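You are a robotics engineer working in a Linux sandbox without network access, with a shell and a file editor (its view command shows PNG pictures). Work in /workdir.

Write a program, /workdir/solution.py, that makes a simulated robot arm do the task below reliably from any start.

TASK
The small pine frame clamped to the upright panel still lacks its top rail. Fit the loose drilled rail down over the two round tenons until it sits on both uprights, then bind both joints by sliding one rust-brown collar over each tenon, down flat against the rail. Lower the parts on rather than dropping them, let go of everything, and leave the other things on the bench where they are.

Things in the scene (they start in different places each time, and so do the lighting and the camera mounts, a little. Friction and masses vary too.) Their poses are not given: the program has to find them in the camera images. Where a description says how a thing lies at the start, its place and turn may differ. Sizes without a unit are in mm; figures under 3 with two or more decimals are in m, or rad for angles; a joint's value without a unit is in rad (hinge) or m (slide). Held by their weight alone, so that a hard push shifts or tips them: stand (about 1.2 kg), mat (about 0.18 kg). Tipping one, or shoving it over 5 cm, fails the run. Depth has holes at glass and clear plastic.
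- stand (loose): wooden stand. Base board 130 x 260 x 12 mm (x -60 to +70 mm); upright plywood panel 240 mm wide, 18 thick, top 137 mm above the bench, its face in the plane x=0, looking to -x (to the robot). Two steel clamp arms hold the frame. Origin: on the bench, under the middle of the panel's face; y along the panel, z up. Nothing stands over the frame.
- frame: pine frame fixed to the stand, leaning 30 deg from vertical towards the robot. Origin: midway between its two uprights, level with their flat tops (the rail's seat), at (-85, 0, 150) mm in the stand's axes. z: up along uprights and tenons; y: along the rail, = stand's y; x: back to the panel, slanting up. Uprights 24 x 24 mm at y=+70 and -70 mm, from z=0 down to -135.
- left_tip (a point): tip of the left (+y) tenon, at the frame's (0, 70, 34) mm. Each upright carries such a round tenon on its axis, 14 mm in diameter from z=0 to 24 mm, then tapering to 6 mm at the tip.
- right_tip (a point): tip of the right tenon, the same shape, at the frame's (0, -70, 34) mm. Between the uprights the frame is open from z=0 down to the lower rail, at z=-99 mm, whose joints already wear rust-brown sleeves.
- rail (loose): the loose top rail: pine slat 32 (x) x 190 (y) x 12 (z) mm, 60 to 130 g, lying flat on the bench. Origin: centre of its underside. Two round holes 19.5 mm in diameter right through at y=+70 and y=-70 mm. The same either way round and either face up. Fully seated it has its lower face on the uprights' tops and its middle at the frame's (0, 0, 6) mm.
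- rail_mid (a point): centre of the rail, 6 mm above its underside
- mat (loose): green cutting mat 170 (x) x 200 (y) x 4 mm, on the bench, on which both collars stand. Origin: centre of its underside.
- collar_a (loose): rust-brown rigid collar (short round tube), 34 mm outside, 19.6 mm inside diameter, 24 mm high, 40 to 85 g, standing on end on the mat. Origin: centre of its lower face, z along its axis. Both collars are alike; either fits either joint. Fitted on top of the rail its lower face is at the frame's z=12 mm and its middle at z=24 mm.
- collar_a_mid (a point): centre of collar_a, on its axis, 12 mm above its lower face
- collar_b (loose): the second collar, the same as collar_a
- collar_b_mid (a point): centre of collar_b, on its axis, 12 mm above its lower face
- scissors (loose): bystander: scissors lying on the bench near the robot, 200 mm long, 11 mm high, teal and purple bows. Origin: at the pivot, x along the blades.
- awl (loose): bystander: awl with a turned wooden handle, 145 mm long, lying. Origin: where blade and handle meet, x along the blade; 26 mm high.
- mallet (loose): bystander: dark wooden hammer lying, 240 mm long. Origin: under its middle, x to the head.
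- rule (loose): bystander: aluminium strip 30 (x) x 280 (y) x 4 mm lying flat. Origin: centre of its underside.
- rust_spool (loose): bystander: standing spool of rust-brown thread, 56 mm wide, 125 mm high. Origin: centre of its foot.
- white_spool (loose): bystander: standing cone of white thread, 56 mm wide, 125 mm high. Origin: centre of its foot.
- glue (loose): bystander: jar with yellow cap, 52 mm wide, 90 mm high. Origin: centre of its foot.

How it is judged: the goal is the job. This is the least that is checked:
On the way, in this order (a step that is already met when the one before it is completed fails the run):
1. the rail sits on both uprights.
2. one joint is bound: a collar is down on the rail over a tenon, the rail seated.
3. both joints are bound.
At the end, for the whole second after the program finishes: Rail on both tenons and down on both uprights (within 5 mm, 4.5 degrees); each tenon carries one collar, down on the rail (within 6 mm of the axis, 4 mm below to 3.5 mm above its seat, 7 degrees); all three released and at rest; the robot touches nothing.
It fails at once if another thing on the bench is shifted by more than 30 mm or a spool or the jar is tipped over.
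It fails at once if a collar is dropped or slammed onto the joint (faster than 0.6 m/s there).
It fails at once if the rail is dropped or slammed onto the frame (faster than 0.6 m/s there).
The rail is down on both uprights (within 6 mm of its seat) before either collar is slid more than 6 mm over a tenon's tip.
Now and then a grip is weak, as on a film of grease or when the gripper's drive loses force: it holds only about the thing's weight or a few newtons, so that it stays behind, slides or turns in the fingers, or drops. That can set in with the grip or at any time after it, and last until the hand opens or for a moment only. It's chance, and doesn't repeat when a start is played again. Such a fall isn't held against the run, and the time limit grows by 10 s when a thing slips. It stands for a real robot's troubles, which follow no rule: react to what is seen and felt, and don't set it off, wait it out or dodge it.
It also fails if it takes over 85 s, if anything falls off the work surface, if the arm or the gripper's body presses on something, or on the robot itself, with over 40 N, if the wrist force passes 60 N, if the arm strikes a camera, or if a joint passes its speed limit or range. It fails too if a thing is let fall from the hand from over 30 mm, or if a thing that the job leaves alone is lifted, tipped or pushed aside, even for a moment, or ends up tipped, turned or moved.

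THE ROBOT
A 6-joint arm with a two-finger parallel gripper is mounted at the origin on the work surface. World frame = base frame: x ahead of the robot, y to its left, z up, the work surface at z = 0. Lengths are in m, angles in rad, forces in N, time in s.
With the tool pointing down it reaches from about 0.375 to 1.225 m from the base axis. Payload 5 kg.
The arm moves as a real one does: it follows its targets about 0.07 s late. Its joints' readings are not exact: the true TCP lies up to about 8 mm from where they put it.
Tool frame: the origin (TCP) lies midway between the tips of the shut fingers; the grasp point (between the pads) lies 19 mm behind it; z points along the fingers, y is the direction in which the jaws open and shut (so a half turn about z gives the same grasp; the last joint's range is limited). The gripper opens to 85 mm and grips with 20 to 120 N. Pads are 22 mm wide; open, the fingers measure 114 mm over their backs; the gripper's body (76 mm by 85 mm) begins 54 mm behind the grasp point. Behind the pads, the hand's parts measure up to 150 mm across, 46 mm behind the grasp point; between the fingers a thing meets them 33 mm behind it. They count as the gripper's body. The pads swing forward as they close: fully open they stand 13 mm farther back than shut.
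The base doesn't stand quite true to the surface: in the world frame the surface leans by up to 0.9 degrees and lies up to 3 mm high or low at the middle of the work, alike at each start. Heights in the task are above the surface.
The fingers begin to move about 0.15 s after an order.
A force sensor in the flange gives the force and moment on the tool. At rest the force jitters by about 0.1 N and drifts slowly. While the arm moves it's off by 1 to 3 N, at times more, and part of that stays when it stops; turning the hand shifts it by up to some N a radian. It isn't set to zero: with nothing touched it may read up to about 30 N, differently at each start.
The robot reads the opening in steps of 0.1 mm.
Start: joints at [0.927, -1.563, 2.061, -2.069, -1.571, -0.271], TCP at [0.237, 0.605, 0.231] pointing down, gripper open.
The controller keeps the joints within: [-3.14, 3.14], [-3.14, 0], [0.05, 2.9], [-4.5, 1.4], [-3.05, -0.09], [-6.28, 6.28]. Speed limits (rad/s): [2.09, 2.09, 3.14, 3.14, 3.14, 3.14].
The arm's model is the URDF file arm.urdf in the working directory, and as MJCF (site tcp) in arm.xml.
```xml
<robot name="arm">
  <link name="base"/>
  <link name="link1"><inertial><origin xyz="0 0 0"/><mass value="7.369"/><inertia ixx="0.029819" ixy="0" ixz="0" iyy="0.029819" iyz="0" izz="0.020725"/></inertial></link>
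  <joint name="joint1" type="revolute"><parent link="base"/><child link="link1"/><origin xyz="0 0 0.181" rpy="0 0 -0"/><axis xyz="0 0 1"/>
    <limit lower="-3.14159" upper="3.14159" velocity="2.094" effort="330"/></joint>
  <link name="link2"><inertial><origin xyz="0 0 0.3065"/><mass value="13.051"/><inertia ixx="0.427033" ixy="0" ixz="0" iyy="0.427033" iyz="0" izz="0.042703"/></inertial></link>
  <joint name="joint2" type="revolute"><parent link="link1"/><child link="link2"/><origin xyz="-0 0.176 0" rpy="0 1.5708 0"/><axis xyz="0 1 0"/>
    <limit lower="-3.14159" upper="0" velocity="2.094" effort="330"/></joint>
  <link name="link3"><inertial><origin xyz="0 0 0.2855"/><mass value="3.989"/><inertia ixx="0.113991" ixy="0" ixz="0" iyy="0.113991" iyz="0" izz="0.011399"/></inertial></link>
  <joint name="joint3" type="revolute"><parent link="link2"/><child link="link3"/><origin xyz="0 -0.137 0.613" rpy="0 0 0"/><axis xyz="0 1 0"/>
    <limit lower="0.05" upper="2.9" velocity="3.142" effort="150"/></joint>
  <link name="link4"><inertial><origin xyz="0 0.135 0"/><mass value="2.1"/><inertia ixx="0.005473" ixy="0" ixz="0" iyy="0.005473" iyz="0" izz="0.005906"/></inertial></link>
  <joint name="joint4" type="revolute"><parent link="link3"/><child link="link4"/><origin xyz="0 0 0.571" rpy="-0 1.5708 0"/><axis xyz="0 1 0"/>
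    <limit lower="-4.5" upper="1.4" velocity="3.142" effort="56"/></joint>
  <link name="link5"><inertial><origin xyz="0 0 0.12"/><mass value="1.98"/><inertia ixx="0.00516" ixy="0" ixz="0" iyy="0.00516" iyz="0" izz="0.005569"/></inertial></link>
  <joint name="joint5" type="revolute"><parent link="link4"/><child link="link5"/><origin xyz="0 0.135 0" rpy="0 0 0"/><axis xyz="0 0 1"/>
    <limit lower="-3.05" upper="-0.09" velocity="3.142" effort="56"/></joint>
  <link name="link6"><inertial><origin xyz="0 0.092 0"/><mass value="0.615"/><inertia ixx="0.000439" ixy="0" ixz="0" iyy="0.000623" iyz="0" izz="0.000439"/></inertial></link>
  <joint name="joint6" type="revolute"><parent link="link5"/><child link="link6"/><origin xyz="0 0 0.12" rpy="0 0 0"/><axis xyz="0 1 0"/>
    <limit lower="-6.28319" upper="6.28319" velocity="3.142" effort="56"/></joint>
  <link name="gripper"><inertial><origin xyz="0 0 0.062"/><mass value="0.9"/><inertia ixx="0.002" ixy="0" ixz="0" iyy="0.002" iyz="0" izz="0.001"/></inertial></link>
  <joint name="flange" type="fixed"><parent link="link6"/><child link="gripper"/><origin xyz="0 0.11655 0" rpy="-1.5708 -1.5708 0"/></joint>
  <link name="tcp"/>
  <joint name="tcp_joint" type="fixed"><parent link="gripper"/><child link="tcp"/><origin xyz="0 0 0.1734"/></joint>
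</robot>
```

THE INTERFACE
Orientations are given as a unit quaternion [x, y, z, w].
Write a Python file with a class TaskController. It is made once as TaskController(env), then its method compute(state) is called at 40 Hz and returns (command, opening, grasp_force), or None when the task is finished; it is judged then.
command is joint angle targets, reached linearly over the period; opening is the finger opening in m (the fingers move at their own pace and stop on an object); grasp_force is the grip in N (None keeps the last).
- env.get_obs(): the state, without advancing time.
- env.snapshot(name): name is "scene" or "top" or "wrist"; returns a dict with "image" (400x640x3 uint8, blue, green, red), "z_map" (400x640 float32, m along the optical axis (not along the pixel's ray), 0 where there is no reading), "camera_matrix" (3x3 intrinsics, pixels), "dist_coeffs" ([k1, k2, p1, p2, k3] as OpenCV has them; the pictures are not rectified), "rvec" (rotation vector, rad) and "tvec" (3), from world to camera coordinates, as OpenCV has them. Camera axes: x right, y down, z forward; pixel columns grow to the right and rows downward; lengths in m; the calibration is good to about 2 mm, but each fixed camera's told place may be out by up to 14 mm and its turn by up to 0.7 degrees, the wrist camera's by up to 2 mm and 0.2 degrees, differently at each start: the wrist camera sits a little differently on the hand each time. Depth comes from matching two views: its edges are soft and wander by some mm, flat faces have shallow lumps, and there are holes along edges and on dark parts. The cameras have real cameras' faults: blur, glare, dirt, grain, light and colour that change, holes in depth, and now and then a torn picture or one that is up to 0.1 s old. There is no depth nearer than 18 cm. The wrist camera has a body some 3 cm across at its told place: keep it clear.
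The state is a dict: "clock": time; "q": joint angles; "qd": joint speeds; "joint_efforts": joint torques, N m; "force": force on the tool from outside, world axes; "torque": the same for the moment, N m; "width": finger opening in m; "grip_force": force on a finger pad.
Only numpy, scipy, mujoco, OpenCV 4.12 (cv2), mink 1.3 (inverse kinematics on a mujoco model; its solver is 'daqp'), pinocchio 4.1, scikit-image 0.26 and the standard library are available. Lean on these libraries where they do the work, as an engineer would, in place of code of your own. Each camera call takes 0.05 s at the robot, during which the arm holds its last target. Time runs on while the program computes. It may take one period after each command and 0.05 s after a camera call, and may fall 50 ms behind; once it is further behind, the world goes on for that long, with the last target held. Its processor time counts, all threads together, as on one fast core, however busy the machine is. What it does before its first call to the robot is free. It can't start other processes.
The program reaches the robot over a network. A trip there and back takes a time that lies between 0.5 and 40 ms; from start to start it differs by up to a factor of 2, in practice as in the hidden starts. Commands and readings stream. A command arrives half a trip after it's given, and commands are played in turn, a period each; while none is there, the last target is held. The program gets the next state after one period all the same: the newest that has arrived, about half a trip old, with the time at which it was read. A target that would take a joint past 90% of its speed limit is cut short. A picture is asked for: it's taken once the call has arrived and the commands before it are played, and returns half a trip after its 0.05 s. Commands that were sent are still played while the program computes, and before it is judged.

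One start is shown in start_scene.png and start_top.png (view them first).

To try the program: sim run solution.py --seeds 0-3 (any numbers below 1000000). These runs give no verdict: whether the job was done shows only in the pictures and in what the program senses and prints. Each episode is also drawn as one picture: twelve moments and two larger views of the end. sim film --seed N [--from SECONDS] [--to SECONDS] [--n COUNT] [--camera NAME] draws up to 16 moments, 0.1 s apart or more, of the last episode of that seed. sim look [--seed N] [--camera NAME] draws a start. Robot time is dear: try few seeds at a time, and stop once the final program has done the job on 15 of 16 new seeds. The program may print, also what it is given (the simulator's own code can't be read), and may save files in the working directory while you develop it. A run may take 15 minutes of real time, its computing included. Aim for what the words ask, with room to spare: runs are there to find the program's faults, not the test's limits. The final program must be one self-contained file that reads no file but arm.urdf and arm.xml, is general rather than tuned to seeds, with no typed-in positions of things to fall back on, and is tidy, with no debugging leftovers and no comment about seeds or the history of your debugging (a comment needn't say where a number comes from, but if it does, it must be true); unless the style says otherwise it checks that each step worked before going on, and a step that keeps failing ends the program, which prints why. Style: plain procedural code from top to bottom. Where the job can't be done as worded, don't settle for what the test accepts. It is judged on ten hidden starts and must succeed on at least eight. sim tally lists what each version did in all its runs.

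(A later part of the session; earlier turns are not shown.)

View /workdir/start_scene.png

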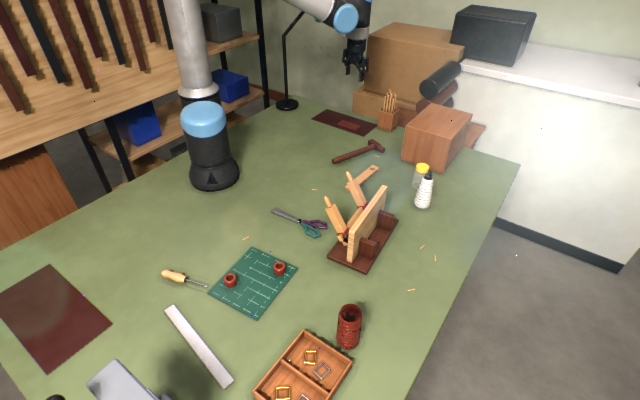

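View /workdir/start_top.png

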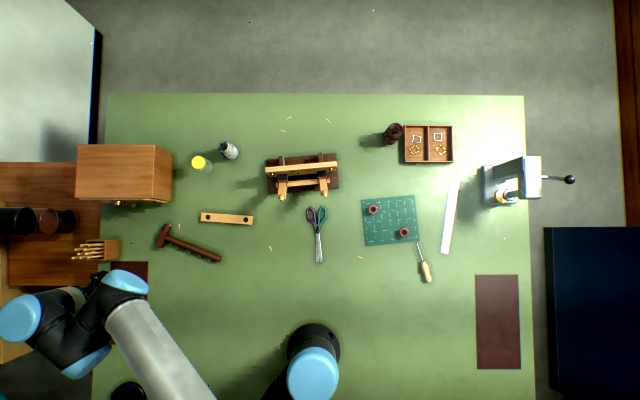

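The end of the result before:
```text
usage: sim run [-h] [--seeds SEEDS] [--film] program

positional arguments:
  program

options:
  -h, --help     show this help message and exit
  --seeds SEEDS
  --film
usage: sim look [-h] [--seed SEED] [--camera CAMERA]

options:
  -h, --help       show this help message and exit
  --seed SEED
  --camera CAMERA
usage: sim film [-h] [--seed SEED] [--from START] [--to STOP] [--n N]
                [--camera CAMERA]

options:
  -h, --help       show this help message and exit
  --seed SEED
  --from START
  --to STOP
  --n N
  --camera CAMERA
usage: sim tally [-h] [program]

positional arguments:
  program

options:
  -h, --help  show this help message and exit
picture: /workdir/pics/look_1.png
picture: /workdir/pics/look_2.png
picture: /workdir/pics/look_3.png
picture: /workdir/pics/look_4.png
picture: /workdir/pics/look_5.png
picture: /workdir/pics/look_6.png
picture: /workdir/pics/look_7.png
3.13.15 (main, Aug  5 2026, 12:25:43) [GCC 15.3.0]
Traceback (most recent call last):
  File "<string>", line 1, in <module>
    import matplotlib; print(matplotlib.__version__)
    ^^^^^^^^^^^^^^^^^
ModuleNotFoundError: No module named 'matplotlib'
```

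```bash
cd /workdir; python3 -c "
import cv2,numpy as np
im=[cv2.imread(f'pics/look_{i}.png') for i in range(1,8)]
print([i.shape for i in im])
cv2.imwrite('m.png',np.vstack([np.hstack(im[i:i+2]) for i in (0,2,4)]))"
```

View /workdir/m.png

View /workdir/pics/look_7.png

```text
[(400, 640, 3), (400, 640, 3), (400, 640, 3), (400, 640, 3), (400, 640, 3), (400, 640, 3), (400, 640, 3)]
```

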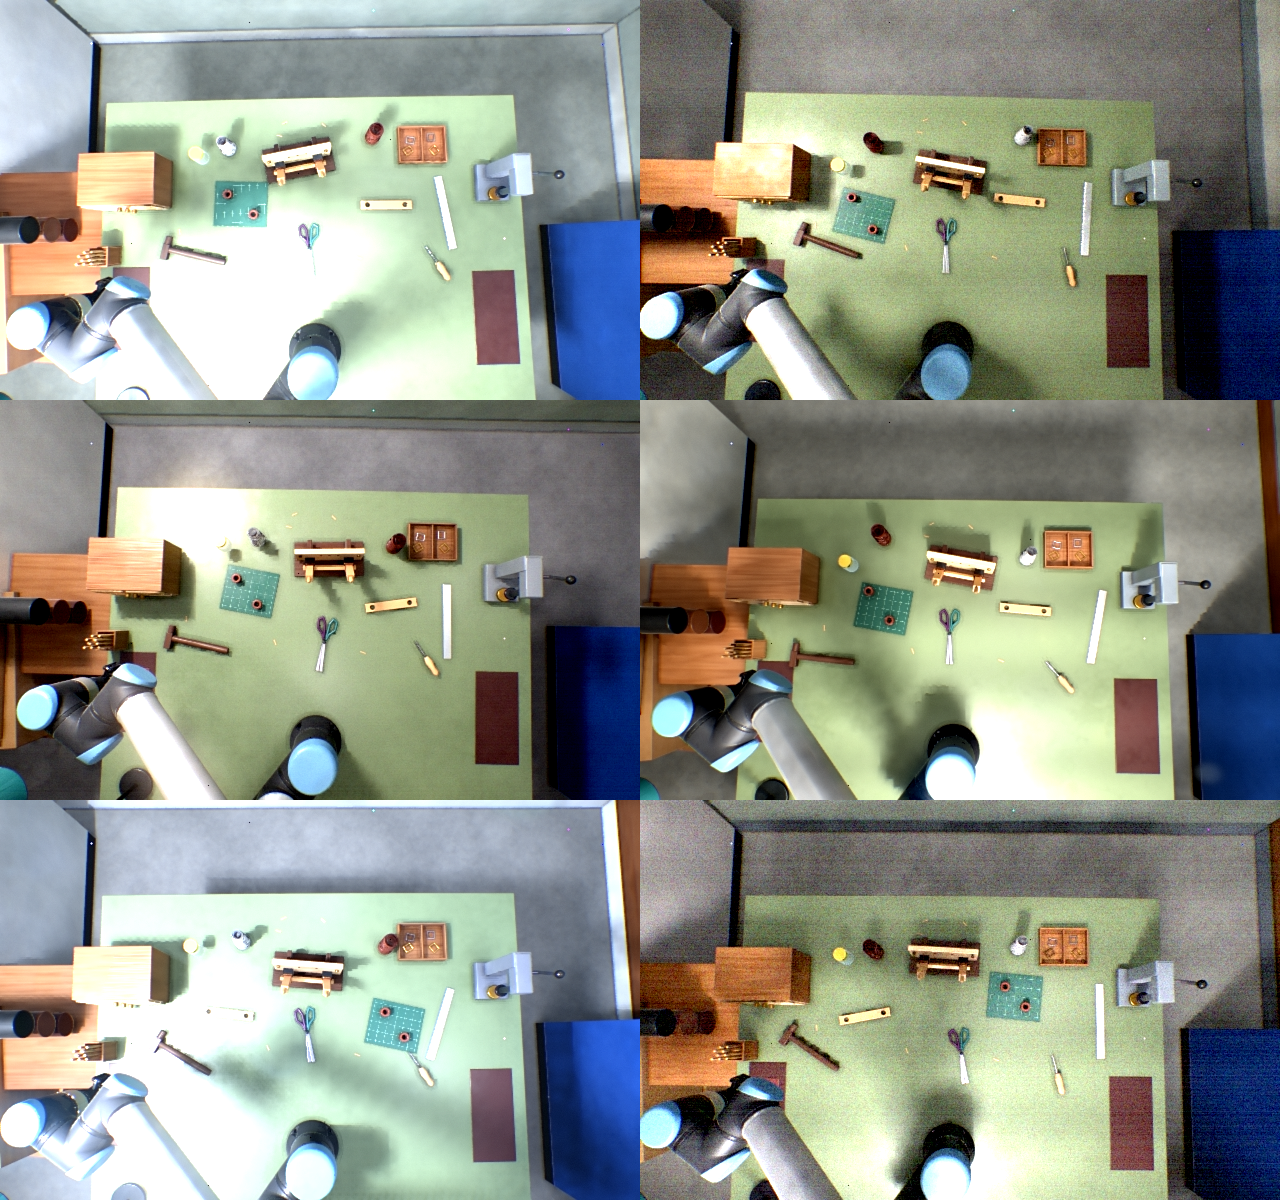

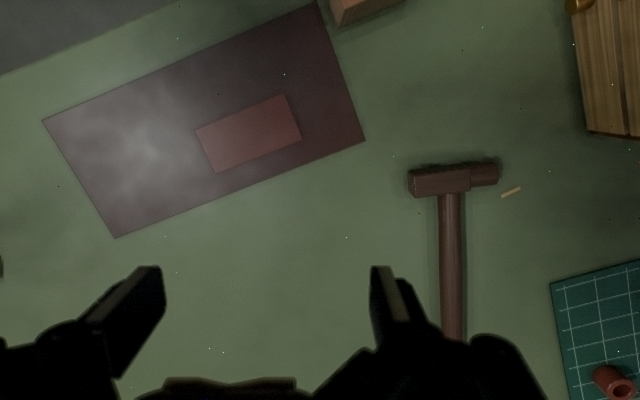

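```bash
cd /workdir; mkdir -p dev data; cat > dev/ex1.py <<'E'
import numpy as np, mujoco, cv2, pickle, time, os
from scipy.spatial.transform import Rotation as Rot
m=mujoco.MjModel.from_xml_path('arm.xml'); d=mujoco.MjData(m)
def fk(q):
    d.qpos[:]=q; mujoco.mj_kinematics(m,d); T=np.eye(4); T[:3,:3]=d.site_xmat[0].reshape(3,3); T[:3,3]=d.site_xpos[0]; return T
class TaskController:
    def __init__(s,env): s.env=env
    def compute(s,st):
        out={n:s.env.snapshot(n) for n in ('top','scene','wrist')}
        out['st']=st
        T=fk(st['q']); print(T, st)
        for n in ('top','scene','wrist'):
            w=out[n]; C=np.eye(4); C[:3,:3]=cv2.Rodrigues(np.array(w['rvec'],float))[0]; C[:3,3]=np.ravel(w['tvec']); C=np.linalg.inv(C)
            print(n,w['camera_matrix'],w['dist_coeffs'],C, w.keys())
        print(np.linalg.inv(T)@C)
        pickle.dump(out,open('data/s_%d.pkl'%len(os.listdir('data')),'wb'))
        return None
E
sim run dev/ex1.py --seeds 5; ls data pics
```

```text
seed 5: ran (1.46 s)
  peaks (forces smoothed over 0.04 s; joint_speed as a share of its limit): {'wrist_N': 0.03, 'joint_speed': 0.0}
  printed:
    [[ 3.64214911e-01  9.31314928e-01  6.40338585e-05  2.36758078e-01]
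     [ 9.31314925e-01 -3.64214916e-01  7.64785811e-05  6.05368391e-01]
     [ 9.45477306e-05  3.17810485e-05 -9.99999995e-01  2.31343831e-01]
     [ 0.00000000e+00  0.00000000e+00  0.00000000e+00  1.00000000e+00]] {'clock': 0.0, 'q': array([ 0.92700096, -1.56330054,  2.06120025, -2.068802  , -1.5707981 ,
           -0.27100202]), 'qd': array([ 0.00062344,  0.00314584, -0.00164049, -0.00267583,  0.00044737,
           -0.00013451]), 'joint_efforts': array([-3.90073959e-01, -4.25342657e+01, -4.16167169e+01, -4.12479030e+00,
           -2.61089160e-02,  4.45533735e-03]), 'force': array([  3.97701551, -20.16611847,  -3.92221829]), 'torque': array([-1.21547434, -0.40342738,  0.83166407]), 'grip_force': 0.0, 'width': 0.085396}
    top [[360.275        0.         318.41666667]
     [  0.         359.83333333 201.28333333]
     [  0.           0.           1.        ]] [-5.351e-02  6.217e-02  3.000e-05  8.800e-04 -2.040e-02] [[-0.02147351 -0.99726673  0.07069625  0.43265961]
     [-0.99973222  0.02080899 -0.01012282 -0.01573112]
     [ 0.00862403 -0.07089469 -0.99744652  1.33657503]
     [ 0.          0.          0.          1.        ]] dict_keys(['image', 'z_map', 'camera_matrix', 'dist_coeffs', 'rvec', 'tvec'])
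    scene [[362.55         0.         317.875     ]
     [  0.         362.05       199.63333333]
     [  0.           0.           1.        ]] [-0.05533  0.06123 -0.00026  0.00124 -0.02078] [[ 0.82684342  0.37002158 -0.42357288  0.99257661]
     [ 0.56235451 -0.5313856   0.63355091 -0.7106032 ]
     [ 0.00934698 -0.76204552 -0.64745599  0.82809833]
     [ 0.          0.          0.          1.        ]] dict_keys(['image', 'z_map', 'camera_matrix', 'dist_coeffs', 'rvec', 'tvec'])
    wrist [[357.63333333   0.         319.5       ]
     [  0.         358.61111111 199.5       ]
     [  0.           0.           1.        ]] [-0.05157  0.06     0.       0.       0.     ] [[ 9.31118023e-01 -3.47374513e-01 -1.11131340e-01  2.84127015e-01]
     [-3.64717332e-01 -8.87426141e-01 -2.81879605e-01  6.70175837e-01]
     [-7.03065753e-04  3.02994707e-01 -9.52991980e-01  3.74712111e-01]
     [ 0.00000000e+00  0.00000000e+00  0.00000000e+00  1.00000000e+00]] dict_keys(['image', 'z_map', 'camera_matrix', 'dist_coeffs', 'rvec', 'tvec'])
    [[-5.39693229e-04 -9.52963540e-01 -3.03084478e-01  7.76221699e-02]
     [ 9.99999584e-01 -2.91602650e-04 -8.63806398e-04  2.05161159e-02]
     [ 7.34795765e-04 -3.03084818e-01  9.52963301e-01 -1.43360290e-01]
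     [ 0.00000000e+00  0.00000000e+00  0.00000000e+00  1.00000000e+00]]
1 run
data:
s_0.pkl

pics:
look_1.png
look_2.png
look_3.png
look_4.png
look_5.png
look_6.png
look_7.png
```

```bash
cd /workdir; cat > dev/util.py <<'E'
import numpy as np, cv2, pickle
def pose(w):
    C=np.eye(4); C[:3,:3]=cv2.Rodrigues(np.array(w['rvec'],float))[0]; C[:3,3]=np.ravel(w['tvec']); return np.linalg.inv(C)
def cloud(w):
    u,v=np.meshgrid(np.arange(640.),np.arange(400.))
    n=cv2.undistortPoints(np.stack([u,v],-1).reshape(-1,1,2),np.array(w['camera_matrix']),np.array(w['dist_coeffs'])).reshape(400,640,2)
    z=w['z_map']; P=np.dstack([n*z[...,None],z]); C=pose(w); P=P@C[:3,:3].T+C[:3,3]; P[z==0]=np.nan; return P
def col(h,lo,hi):
    im=cv2.applyColorMap(np.uint8(np.clip((np.nan_to_num(h)-lo)/(hi-lo),0,1)*255),cv2.COLORMAP_TURBO); im[np.isnan(h)]=0; return im
E
python3 -c "
from dev.util import *
o=pickle.load(open('data/s_0.pkl','rb'))
rows=[]
for n in ('top','scene','wrist'):
    P=cloud(o[n]); rows.append(np.hstack([o[n]['image'],col(P[...,2],-.02,.05),col(P[...,2],0,.2)]))
cv2.imwrite('m.png',np.vstack(rows))"
```

View /workdir/m.png

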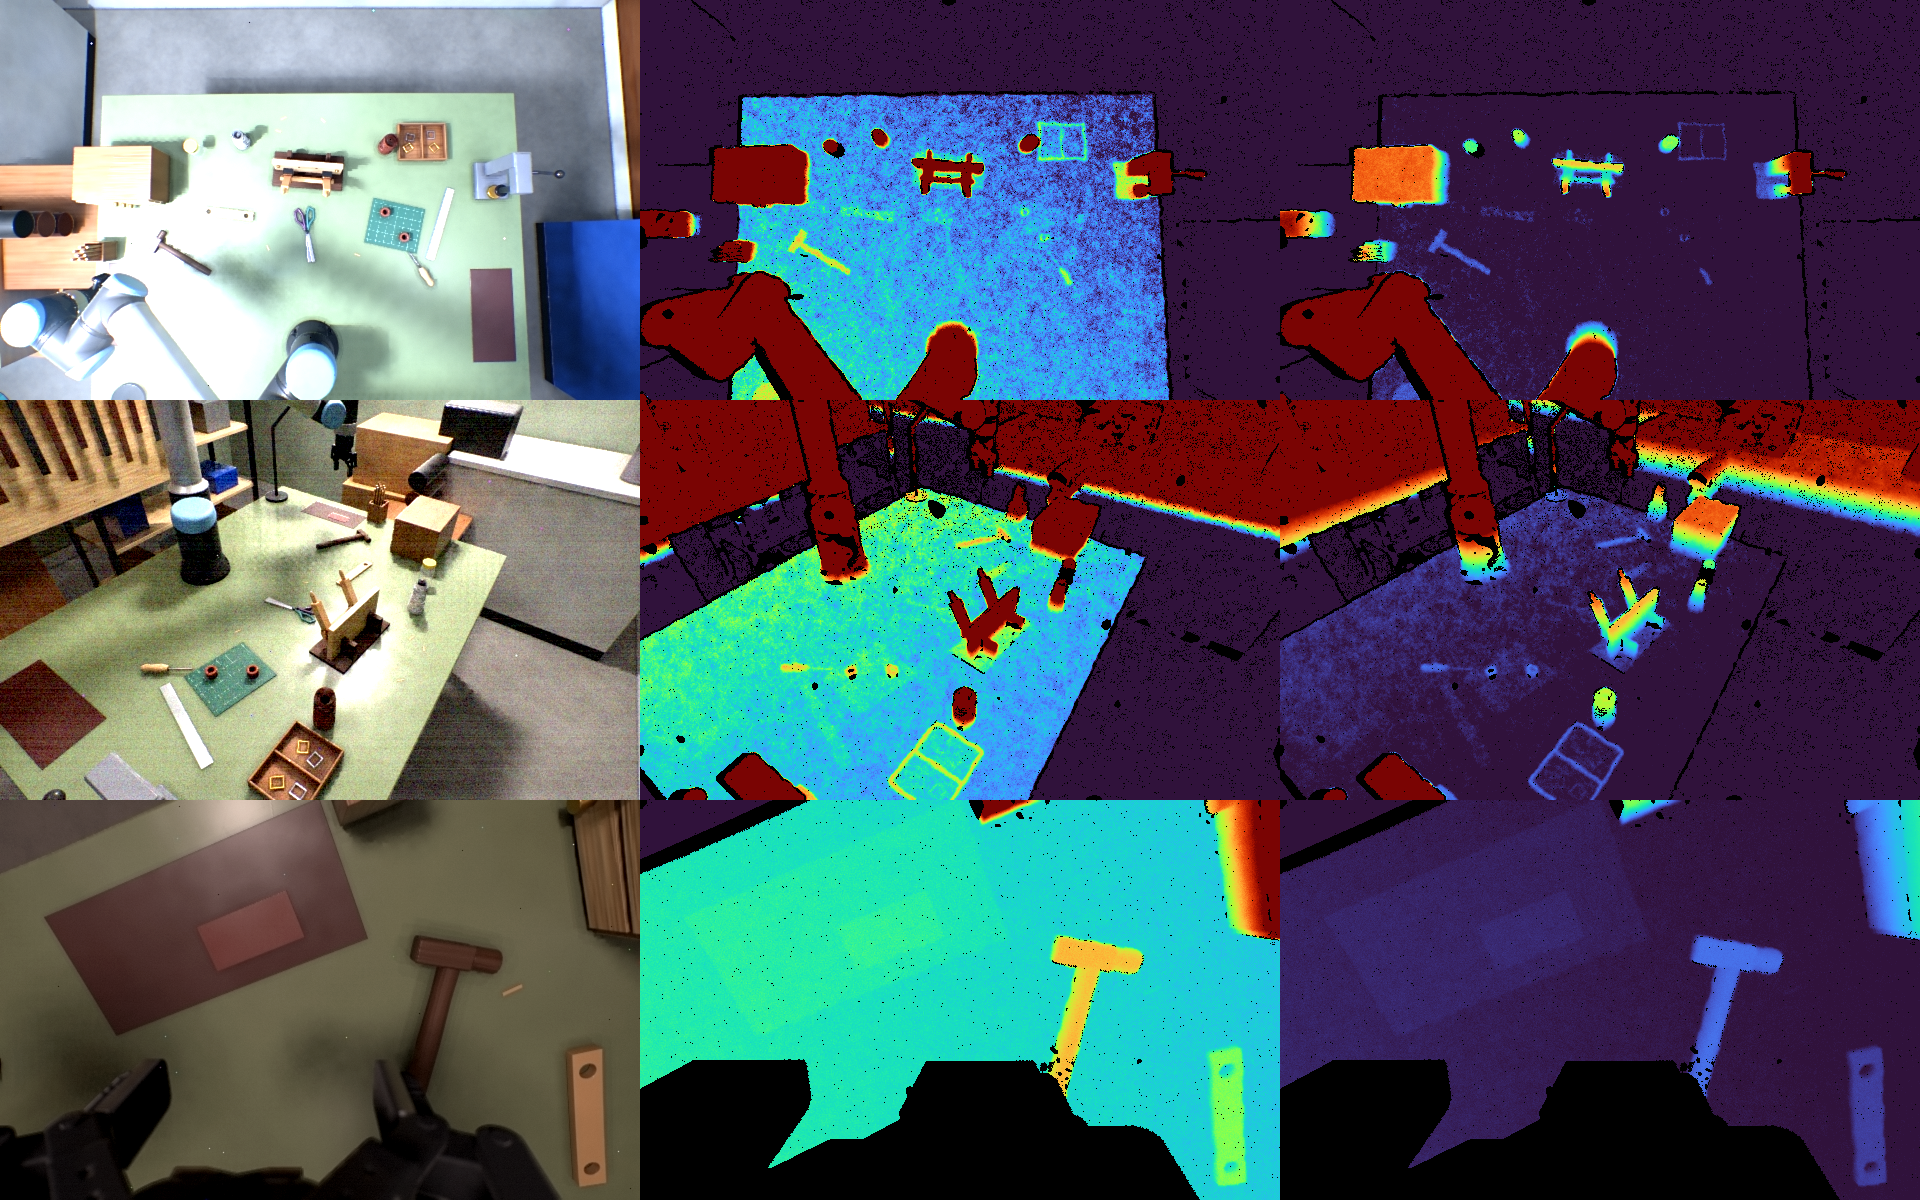

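```bash
cd /workdir; cat > dev/base.py <<'E'
import numpy as np, mujoco, cv2, pickle, time, os, mink
from scipy.spatial.transform import Rotation as Rot
m=mujoco.MjModel.from_xml_path('arm.xml'); cfg=mink.Configuration(m)
task=mink.FrameTask('tcp','site',1.,1.,lm_damping=1e-6)
def fk(q):
    cfg.update(np.array(q)); return cfg.get_transform_frame_to_world('tcp','site').as_matrix()
def ik(T,q):
    cfg.update(np.array(q)); task.set_target(mink.SE3.from_matrix(T))
    for i in range(30):
        v=mink.solve_ik(cfg,[task],1.,'daqp',1e-6); cfg.integrate_inplace(v,1.)
        if np.abs(v).max()<1e-5: break
    return cfg.q.copy()
def campose(w):
    C=np.eye(4); C[:3,:3]=cv2.Rodrigues(np.array(w['rvec'],float))[0]; C[:3,3]=np.ravel(w['tvec']); return np.linalg.inv(C)
def mk(R,p):
    T=np.eye(4); T[:3,:3]=R; T[:3,3]=p; return T
def down(yaw,tilt=0,syaw=0):
    return Rot.from_euler('z',syaw).as_matrix()@Rot.from_euler('y',-tilt).as_matrix()@Rot.from_euler('z',yaw).as_matrix()@np.diag([1.,-1,-1])
class S: pass
s=S()
def hold(n):
    for i in range(n): s.st=yield (s.q,s.w,s.f)
def move(T,dur):
    T0=fk(s.q); rv=Rot.from_matrix(T[:3,:3]@T0[:3,:3].T).as_rotvec(); n=int(dur*40)
    for i in range(1,n+1):
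        t=i/n; a=t**3*(10-15*t+6*t*t)
        s.q=ik(mk(Rot.from_rotvec(rv*a).as_matrix()@T0[:3,:3],T0[:3,3]+a*(T[:3,3]-T0[:3,3])),s.q)
        yield from hold(1)
E
cat dev/base.py > dev/ex2.py; cat >> dev/ex2.py <<'E'
def main(env):
    s.q=s.st['q'].copy(); s.w=.085; s.f=40
    out={'top':env.snapshot('top'),'scene':env.snapshot('scene')}
    w=env.snapshot('wrist'); X=np.linalg.inv(fk(s.q))@campose(w); out['X']=X
    def view(name,R,tgt,dist,dur):
        ray=np.array([0,-.15,1.]); ray/=np.linalg.norm(ray)
        p=np.array(tgt)-R@(X@np.append(ray*dist,1))[:3]
        t=time.process_time()
        yield from move(mk(R,p),dur); yield from hold(10)
        w=env.snapshot('wrist'); w['st']=s.st; out[name]=w
        print(name,s.q.round(2),p.round(3),(np.linalg.inv(fk(s.st['q']))@campose(w)-X)[:3,3].round(5),(s.st['q']-s.q).round(5),s.st['clock'],time.process_time()-t)
    yield from view('survey',down(0),[.54,0,0],.62,2.2)
    yield from view('f0',down(0,np.radians(30)),[.55,0,.15],.26,1.5)
    yield from view('f1',down(np.pi/2,np.radians(30)),[.55,0,.15],.27,1.5)
    yield from view('l',down(np.pi/2),[.52,.27,0],.36,1.5)
    yield from view('r',down(0),[.52,-.27,0],.36,2)
    pickle.dump(out,open('data/e_%d.pkl'%(time.time()*1000%1e8),'wb'))
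class TaskController:
    def __init__(c,env): c.g=main(env); c.first=True
    def compute(c,st):
        s.st=st
        try:
            if c.first: c.first=False; return next(c.g)
            return c.g.send(st)
        except StopIteration: return None
E
sim run dev/ex2.py --seeds 1-4; ls data pics
```

```text
seed 1: ran (11.67 s)
  peaks (forces smoothed over 0.04 s; joint_speed as a share of its limit): {'wrist_N': 1.3, 'joint_speed': 0.68}
  printed:
    survey [-0.28 -1.83  1.86 -1.6  -1.57 -0.28] [0.561 0.02  0.469] [-0. -0.  0.] [-2.e-05  1.e-05 -1.e-05  0.e+00 -0.e+00 -0.e+00] 2.6083 0.183388632
    f0 [-0.52 -2.18  2.65 -2.5  -1.32 -0.46] [0.462 0.02  0.23 ] [ 0. -0.  0.] [-2.e-05 -1.e-05  1.e-05 -0.e+00 -0.e+00  0.e+00] 4.4083 0.12262289700000006
    f1 [-0.67 -2.18  2.61 -2.42 -1.26 -2.17] [ 0.471 -0.035  0.247] [-0. -0.  0.] [-0.  0. -0.  0. -0.  0.] 6.2083 0.11771393100000005
    l [ 0.15 -1.71  2.23 -2.1  -1.57 -1.42] [0.5   0.249 0.212] [-0. -0.  0.] [ 2.e-05  3.e-05 -1.e-05 -0.e+00  0.e+00 -0.e+00] 8.0083 0.122690874
    r [-0.78 -1.71  2.23 -2.1  -1.57 -0.78] [ 0.499 -0.25   0.212] [ 0. -0.  0.] [-2.e-05  1.e-05 -0.e+00  0.e+00 -0.e+00 -0.e+00] 10.3083 0.13536451699999996
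seed 2: ran (11.66 s)
  peaks (forces smoothed over 0.04 s; joint_speed as a share of its limit): {'wrist_N': 1.3, 'joint_speed': 0.68}
  printed:
    survey [-0.28 -1.83  1.86 -1.6  -1.57 -0.28] [0.561 0.02  0.469] [-0. -0.  0.] [-2.e-05  1.e-05 -0.e+00 -0.e+00 -0.e+00  0.e+00] 2.6083 0.16946899599999998
    f0 [-0.52 -2.18  2.65 -2.5  -1.32 -0.46] [0.462 0.02  0.23 ] [ 0. -0.  0.] [-2.e-05 -1.e-05  1.e-05  0.e+00 -0.e+00  0.e+00] 4.4083 0.11676654899999994
    f1 [-0.67 -2.18  2.61 -2.42 -1.26 -2.17] [ 0.471 -0.035  0.247] [ 0. -0.  0.] [-1.e-05  0.e+00 -0.e+00  0.e+00 -0.e+00  0.e+00] 6.2083 0.12590103400000008
    l [ 0.15 -1.71  2.23 -2.1  -1.57 -1.42] [0.5   0.249 0.212] [ 0. -0.  0.] [ 2.e-05  3.e-05 -1.e-05 -0.e+00  0.e+00 -0.e+00] 8.0083 0.125921524
    r [-0.78 -1.71  2.23 -2.1  -1.57 -0.78] [ 0.499 -0.25   0.212] [ 0. -0.  0.] [-2.e-05  1.e-05 -0.e+00  0.e+00  0.e+00 -0.e+00] 10.3083 0.12327016400000002
seed 3: ran (11.67 s)
  peaks (forces smoothed over 0.04 s; joint_speed as a share of its limit): {'wrist_N': 1.3, 'joint_speed': 0.68}
  printed:
    survey [-0.28 -1.83  1.86 -1.6  -1.57 -0.28] [0.561 0.02  0.469] [-0. -0.  0.] [-2.e-05  1.e-05 -1.e-05  0.e+00  0.e+00  0.e+00] 2.6083 0.164197158
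    f0 [-0.52 -2.18  2.65 -2.5  -1.32 -0.46] [0.462 0.02  0.23 ] [ 0. -0.  0.] [-2.e-05 -1.e-05  1.e-05  0.e+00  0.e+00  0.e+00] 4.4083 0.11750333899999998
    f1 [-0.67 -2.18  2.61 -2.42 -1.26 -2.17] [ 0.471 -0.035  0.247] [ 0. -0.  0.] [-1.e-05  0.e+00 -0.e+00 -0.e+00 -0.e+00  0.e+00] 6.2083 0.11480533999999998
    l [ 0.15 -1.71  2.23 -2.1  -1.57 -1.42] [0.5   0.249 0.212] [ 0. -0.  0.] [ 2.e-05  3.e-05 -1.e-05 -0.e+00  0.e+00 -0.e+00] 8.0083 0.12190499499999996
    r [-0.78 -1.71  2.23 -2.1  -1.57 -0.78] [ 0.499 -0.25   0.212] [ 0. -0.  0.] [-2.e-05  1.e-05 -0.e+00  0.e+00  0.e+00  0.e+00] 10.3083 0.129282621
seed 4: ran (11.67 s)
  peaks (forces smoothed over 0.04 s; joint_speed as a share of its limit): {'wrist_N': 1.3, 'joint_speed': 0.68}
  printed:
    survey [-0.28 -1.83  1.86 -1.6  -1.57 -0.28] [0.561 0.02  0.469] [-0. -0.  0.] [-2.e-05  1.e-05 -1.e-05  0.e+00  0.e+00  0.e+00] 2.6083 0.175219413
    f0 [-0.52 -2.18  2.65 -2.5  -1.32 -0.46] [0.462 0.02  0.23 ] [ 0. -0.  0.] [-2.e-05 -1.e-05  1.e-05 -0.e+00 -0.e+00  0.e+00] 4.4083 0.11634095
    f1 [-0.67 -2.18  2.61 -2.42 -1.26 -2.17] [ 0.471 -0.035  0.247] [ 0. -0.  0.] [-1.e-05  0.e+00 -0.e+00 -0.e+00 -0.e+00  0.e+00] 6.2083 0.11515245699999999
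    l [ 0.15 -1.71  2.23 -2.1  -1.57 -1.42] [0.5   0.249 0.212] [-0. -0.  0.] [ 2.e-05  2.e-05 -1.e-05 -0.e+00 -0.e+00 -0.e+00] 8.0083 0.11631017500000007
    r [-0.78 -1.71  2.23 -2.1  -1.57 -0.78] [ 0.499 -0.25   0.212] [ 0. -0.  0.] [-2.e-05  1.e-05 -0.e+00 -0.e+00  0.e+00  0.e+00] 10.3083 0.12822946600000007
seed 1 drawn, picture: /workdir/pics/film_5_1.png
seed 2 drawn, picture: /workdir/pics/film_5_2.png
seed 3 drawn, picture: /workdir/pics/film_5_3.png
seed 4 drawn, picture: /workdir/pics/film_5_4.png
4 run
data:
e_21762786.pkl
e_21763294.pkl
e_21763723.pkl
e_21763863.pkl
s_0.pkl

pics:
film_5_1.png
film_5_2.png
film_5_3.png
film_5_4.png
look_1.png
look_2.png
look_3.png
look_4.png
look_5.png
look_6.png
look_7.png
```

```bash
cd /workdir; python3 -c "
from dev.util import *
import glob
fs=sorted(glob.glob('data/e_*'))
O=[pickle.load(open(f,'rb')) for f in fs]
for o in O: print(o['X'][:3].round(4))
rows=[]
for o in O:
    P=cloud(o['survey']); rows.append(np.hstack([o['survey']['image'],col(P[...,2],-.02,.05),o['f0']['image']]))
cv2.imwrite('m.png',np.vstack(rows))
rows=[]
for n in ('f0','f1','l','r'):
    o=O[0];P=cloud(o[n]); rows.append(np.hstack([o[n]['image'],col(P[...,2],-.01,.04 if len(n)==1 else .19),O[1][n]['image']]))
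cv2.imwrite('m2.png',np.vstack(rows))
"
```

View /workdir/m.png

View /workdir/m2.png

View /workdir/pics/film_5_1.png

```text
[[-5.000e-04 -9.530e-01 -3.031e-01  7.760e-02]
 [ 1.000e+00 -3.000e-04 -9.000e-04  2.050e-02]
 [ 7.000e-04 -3.031e-01  9.530e-01 -1.434e-01]]
[[-5.000e-04 -9.530e-01 -3.031e-01  7.760e-02]
 [ 1.000e+00 -3.000e-04 -9.000e-04  2.050e-02]
 [ 7.000e-04 -3.031e-01  9.530e-01 -1.434e-01]]
[[-5.000e-04 -9.530e-01 -3.031e-01  7.760e-02]
 [ 1.000e+00 -3.000e-04 -9.000e-04  2.050e-02]
 [ 7.000e-04 -3.031e-01  9.530e-01 -1.434e-01]]
[[-5.000e-04 -9.530e-01 -3.031e-01  7.760e-02]
 [ 1.000e+00 -3.000e-04 -9.000e-04  2.050e-02]
 [ 7.000e-04 -3.031e-01  9.530e-01 -1.434e-01]]
```

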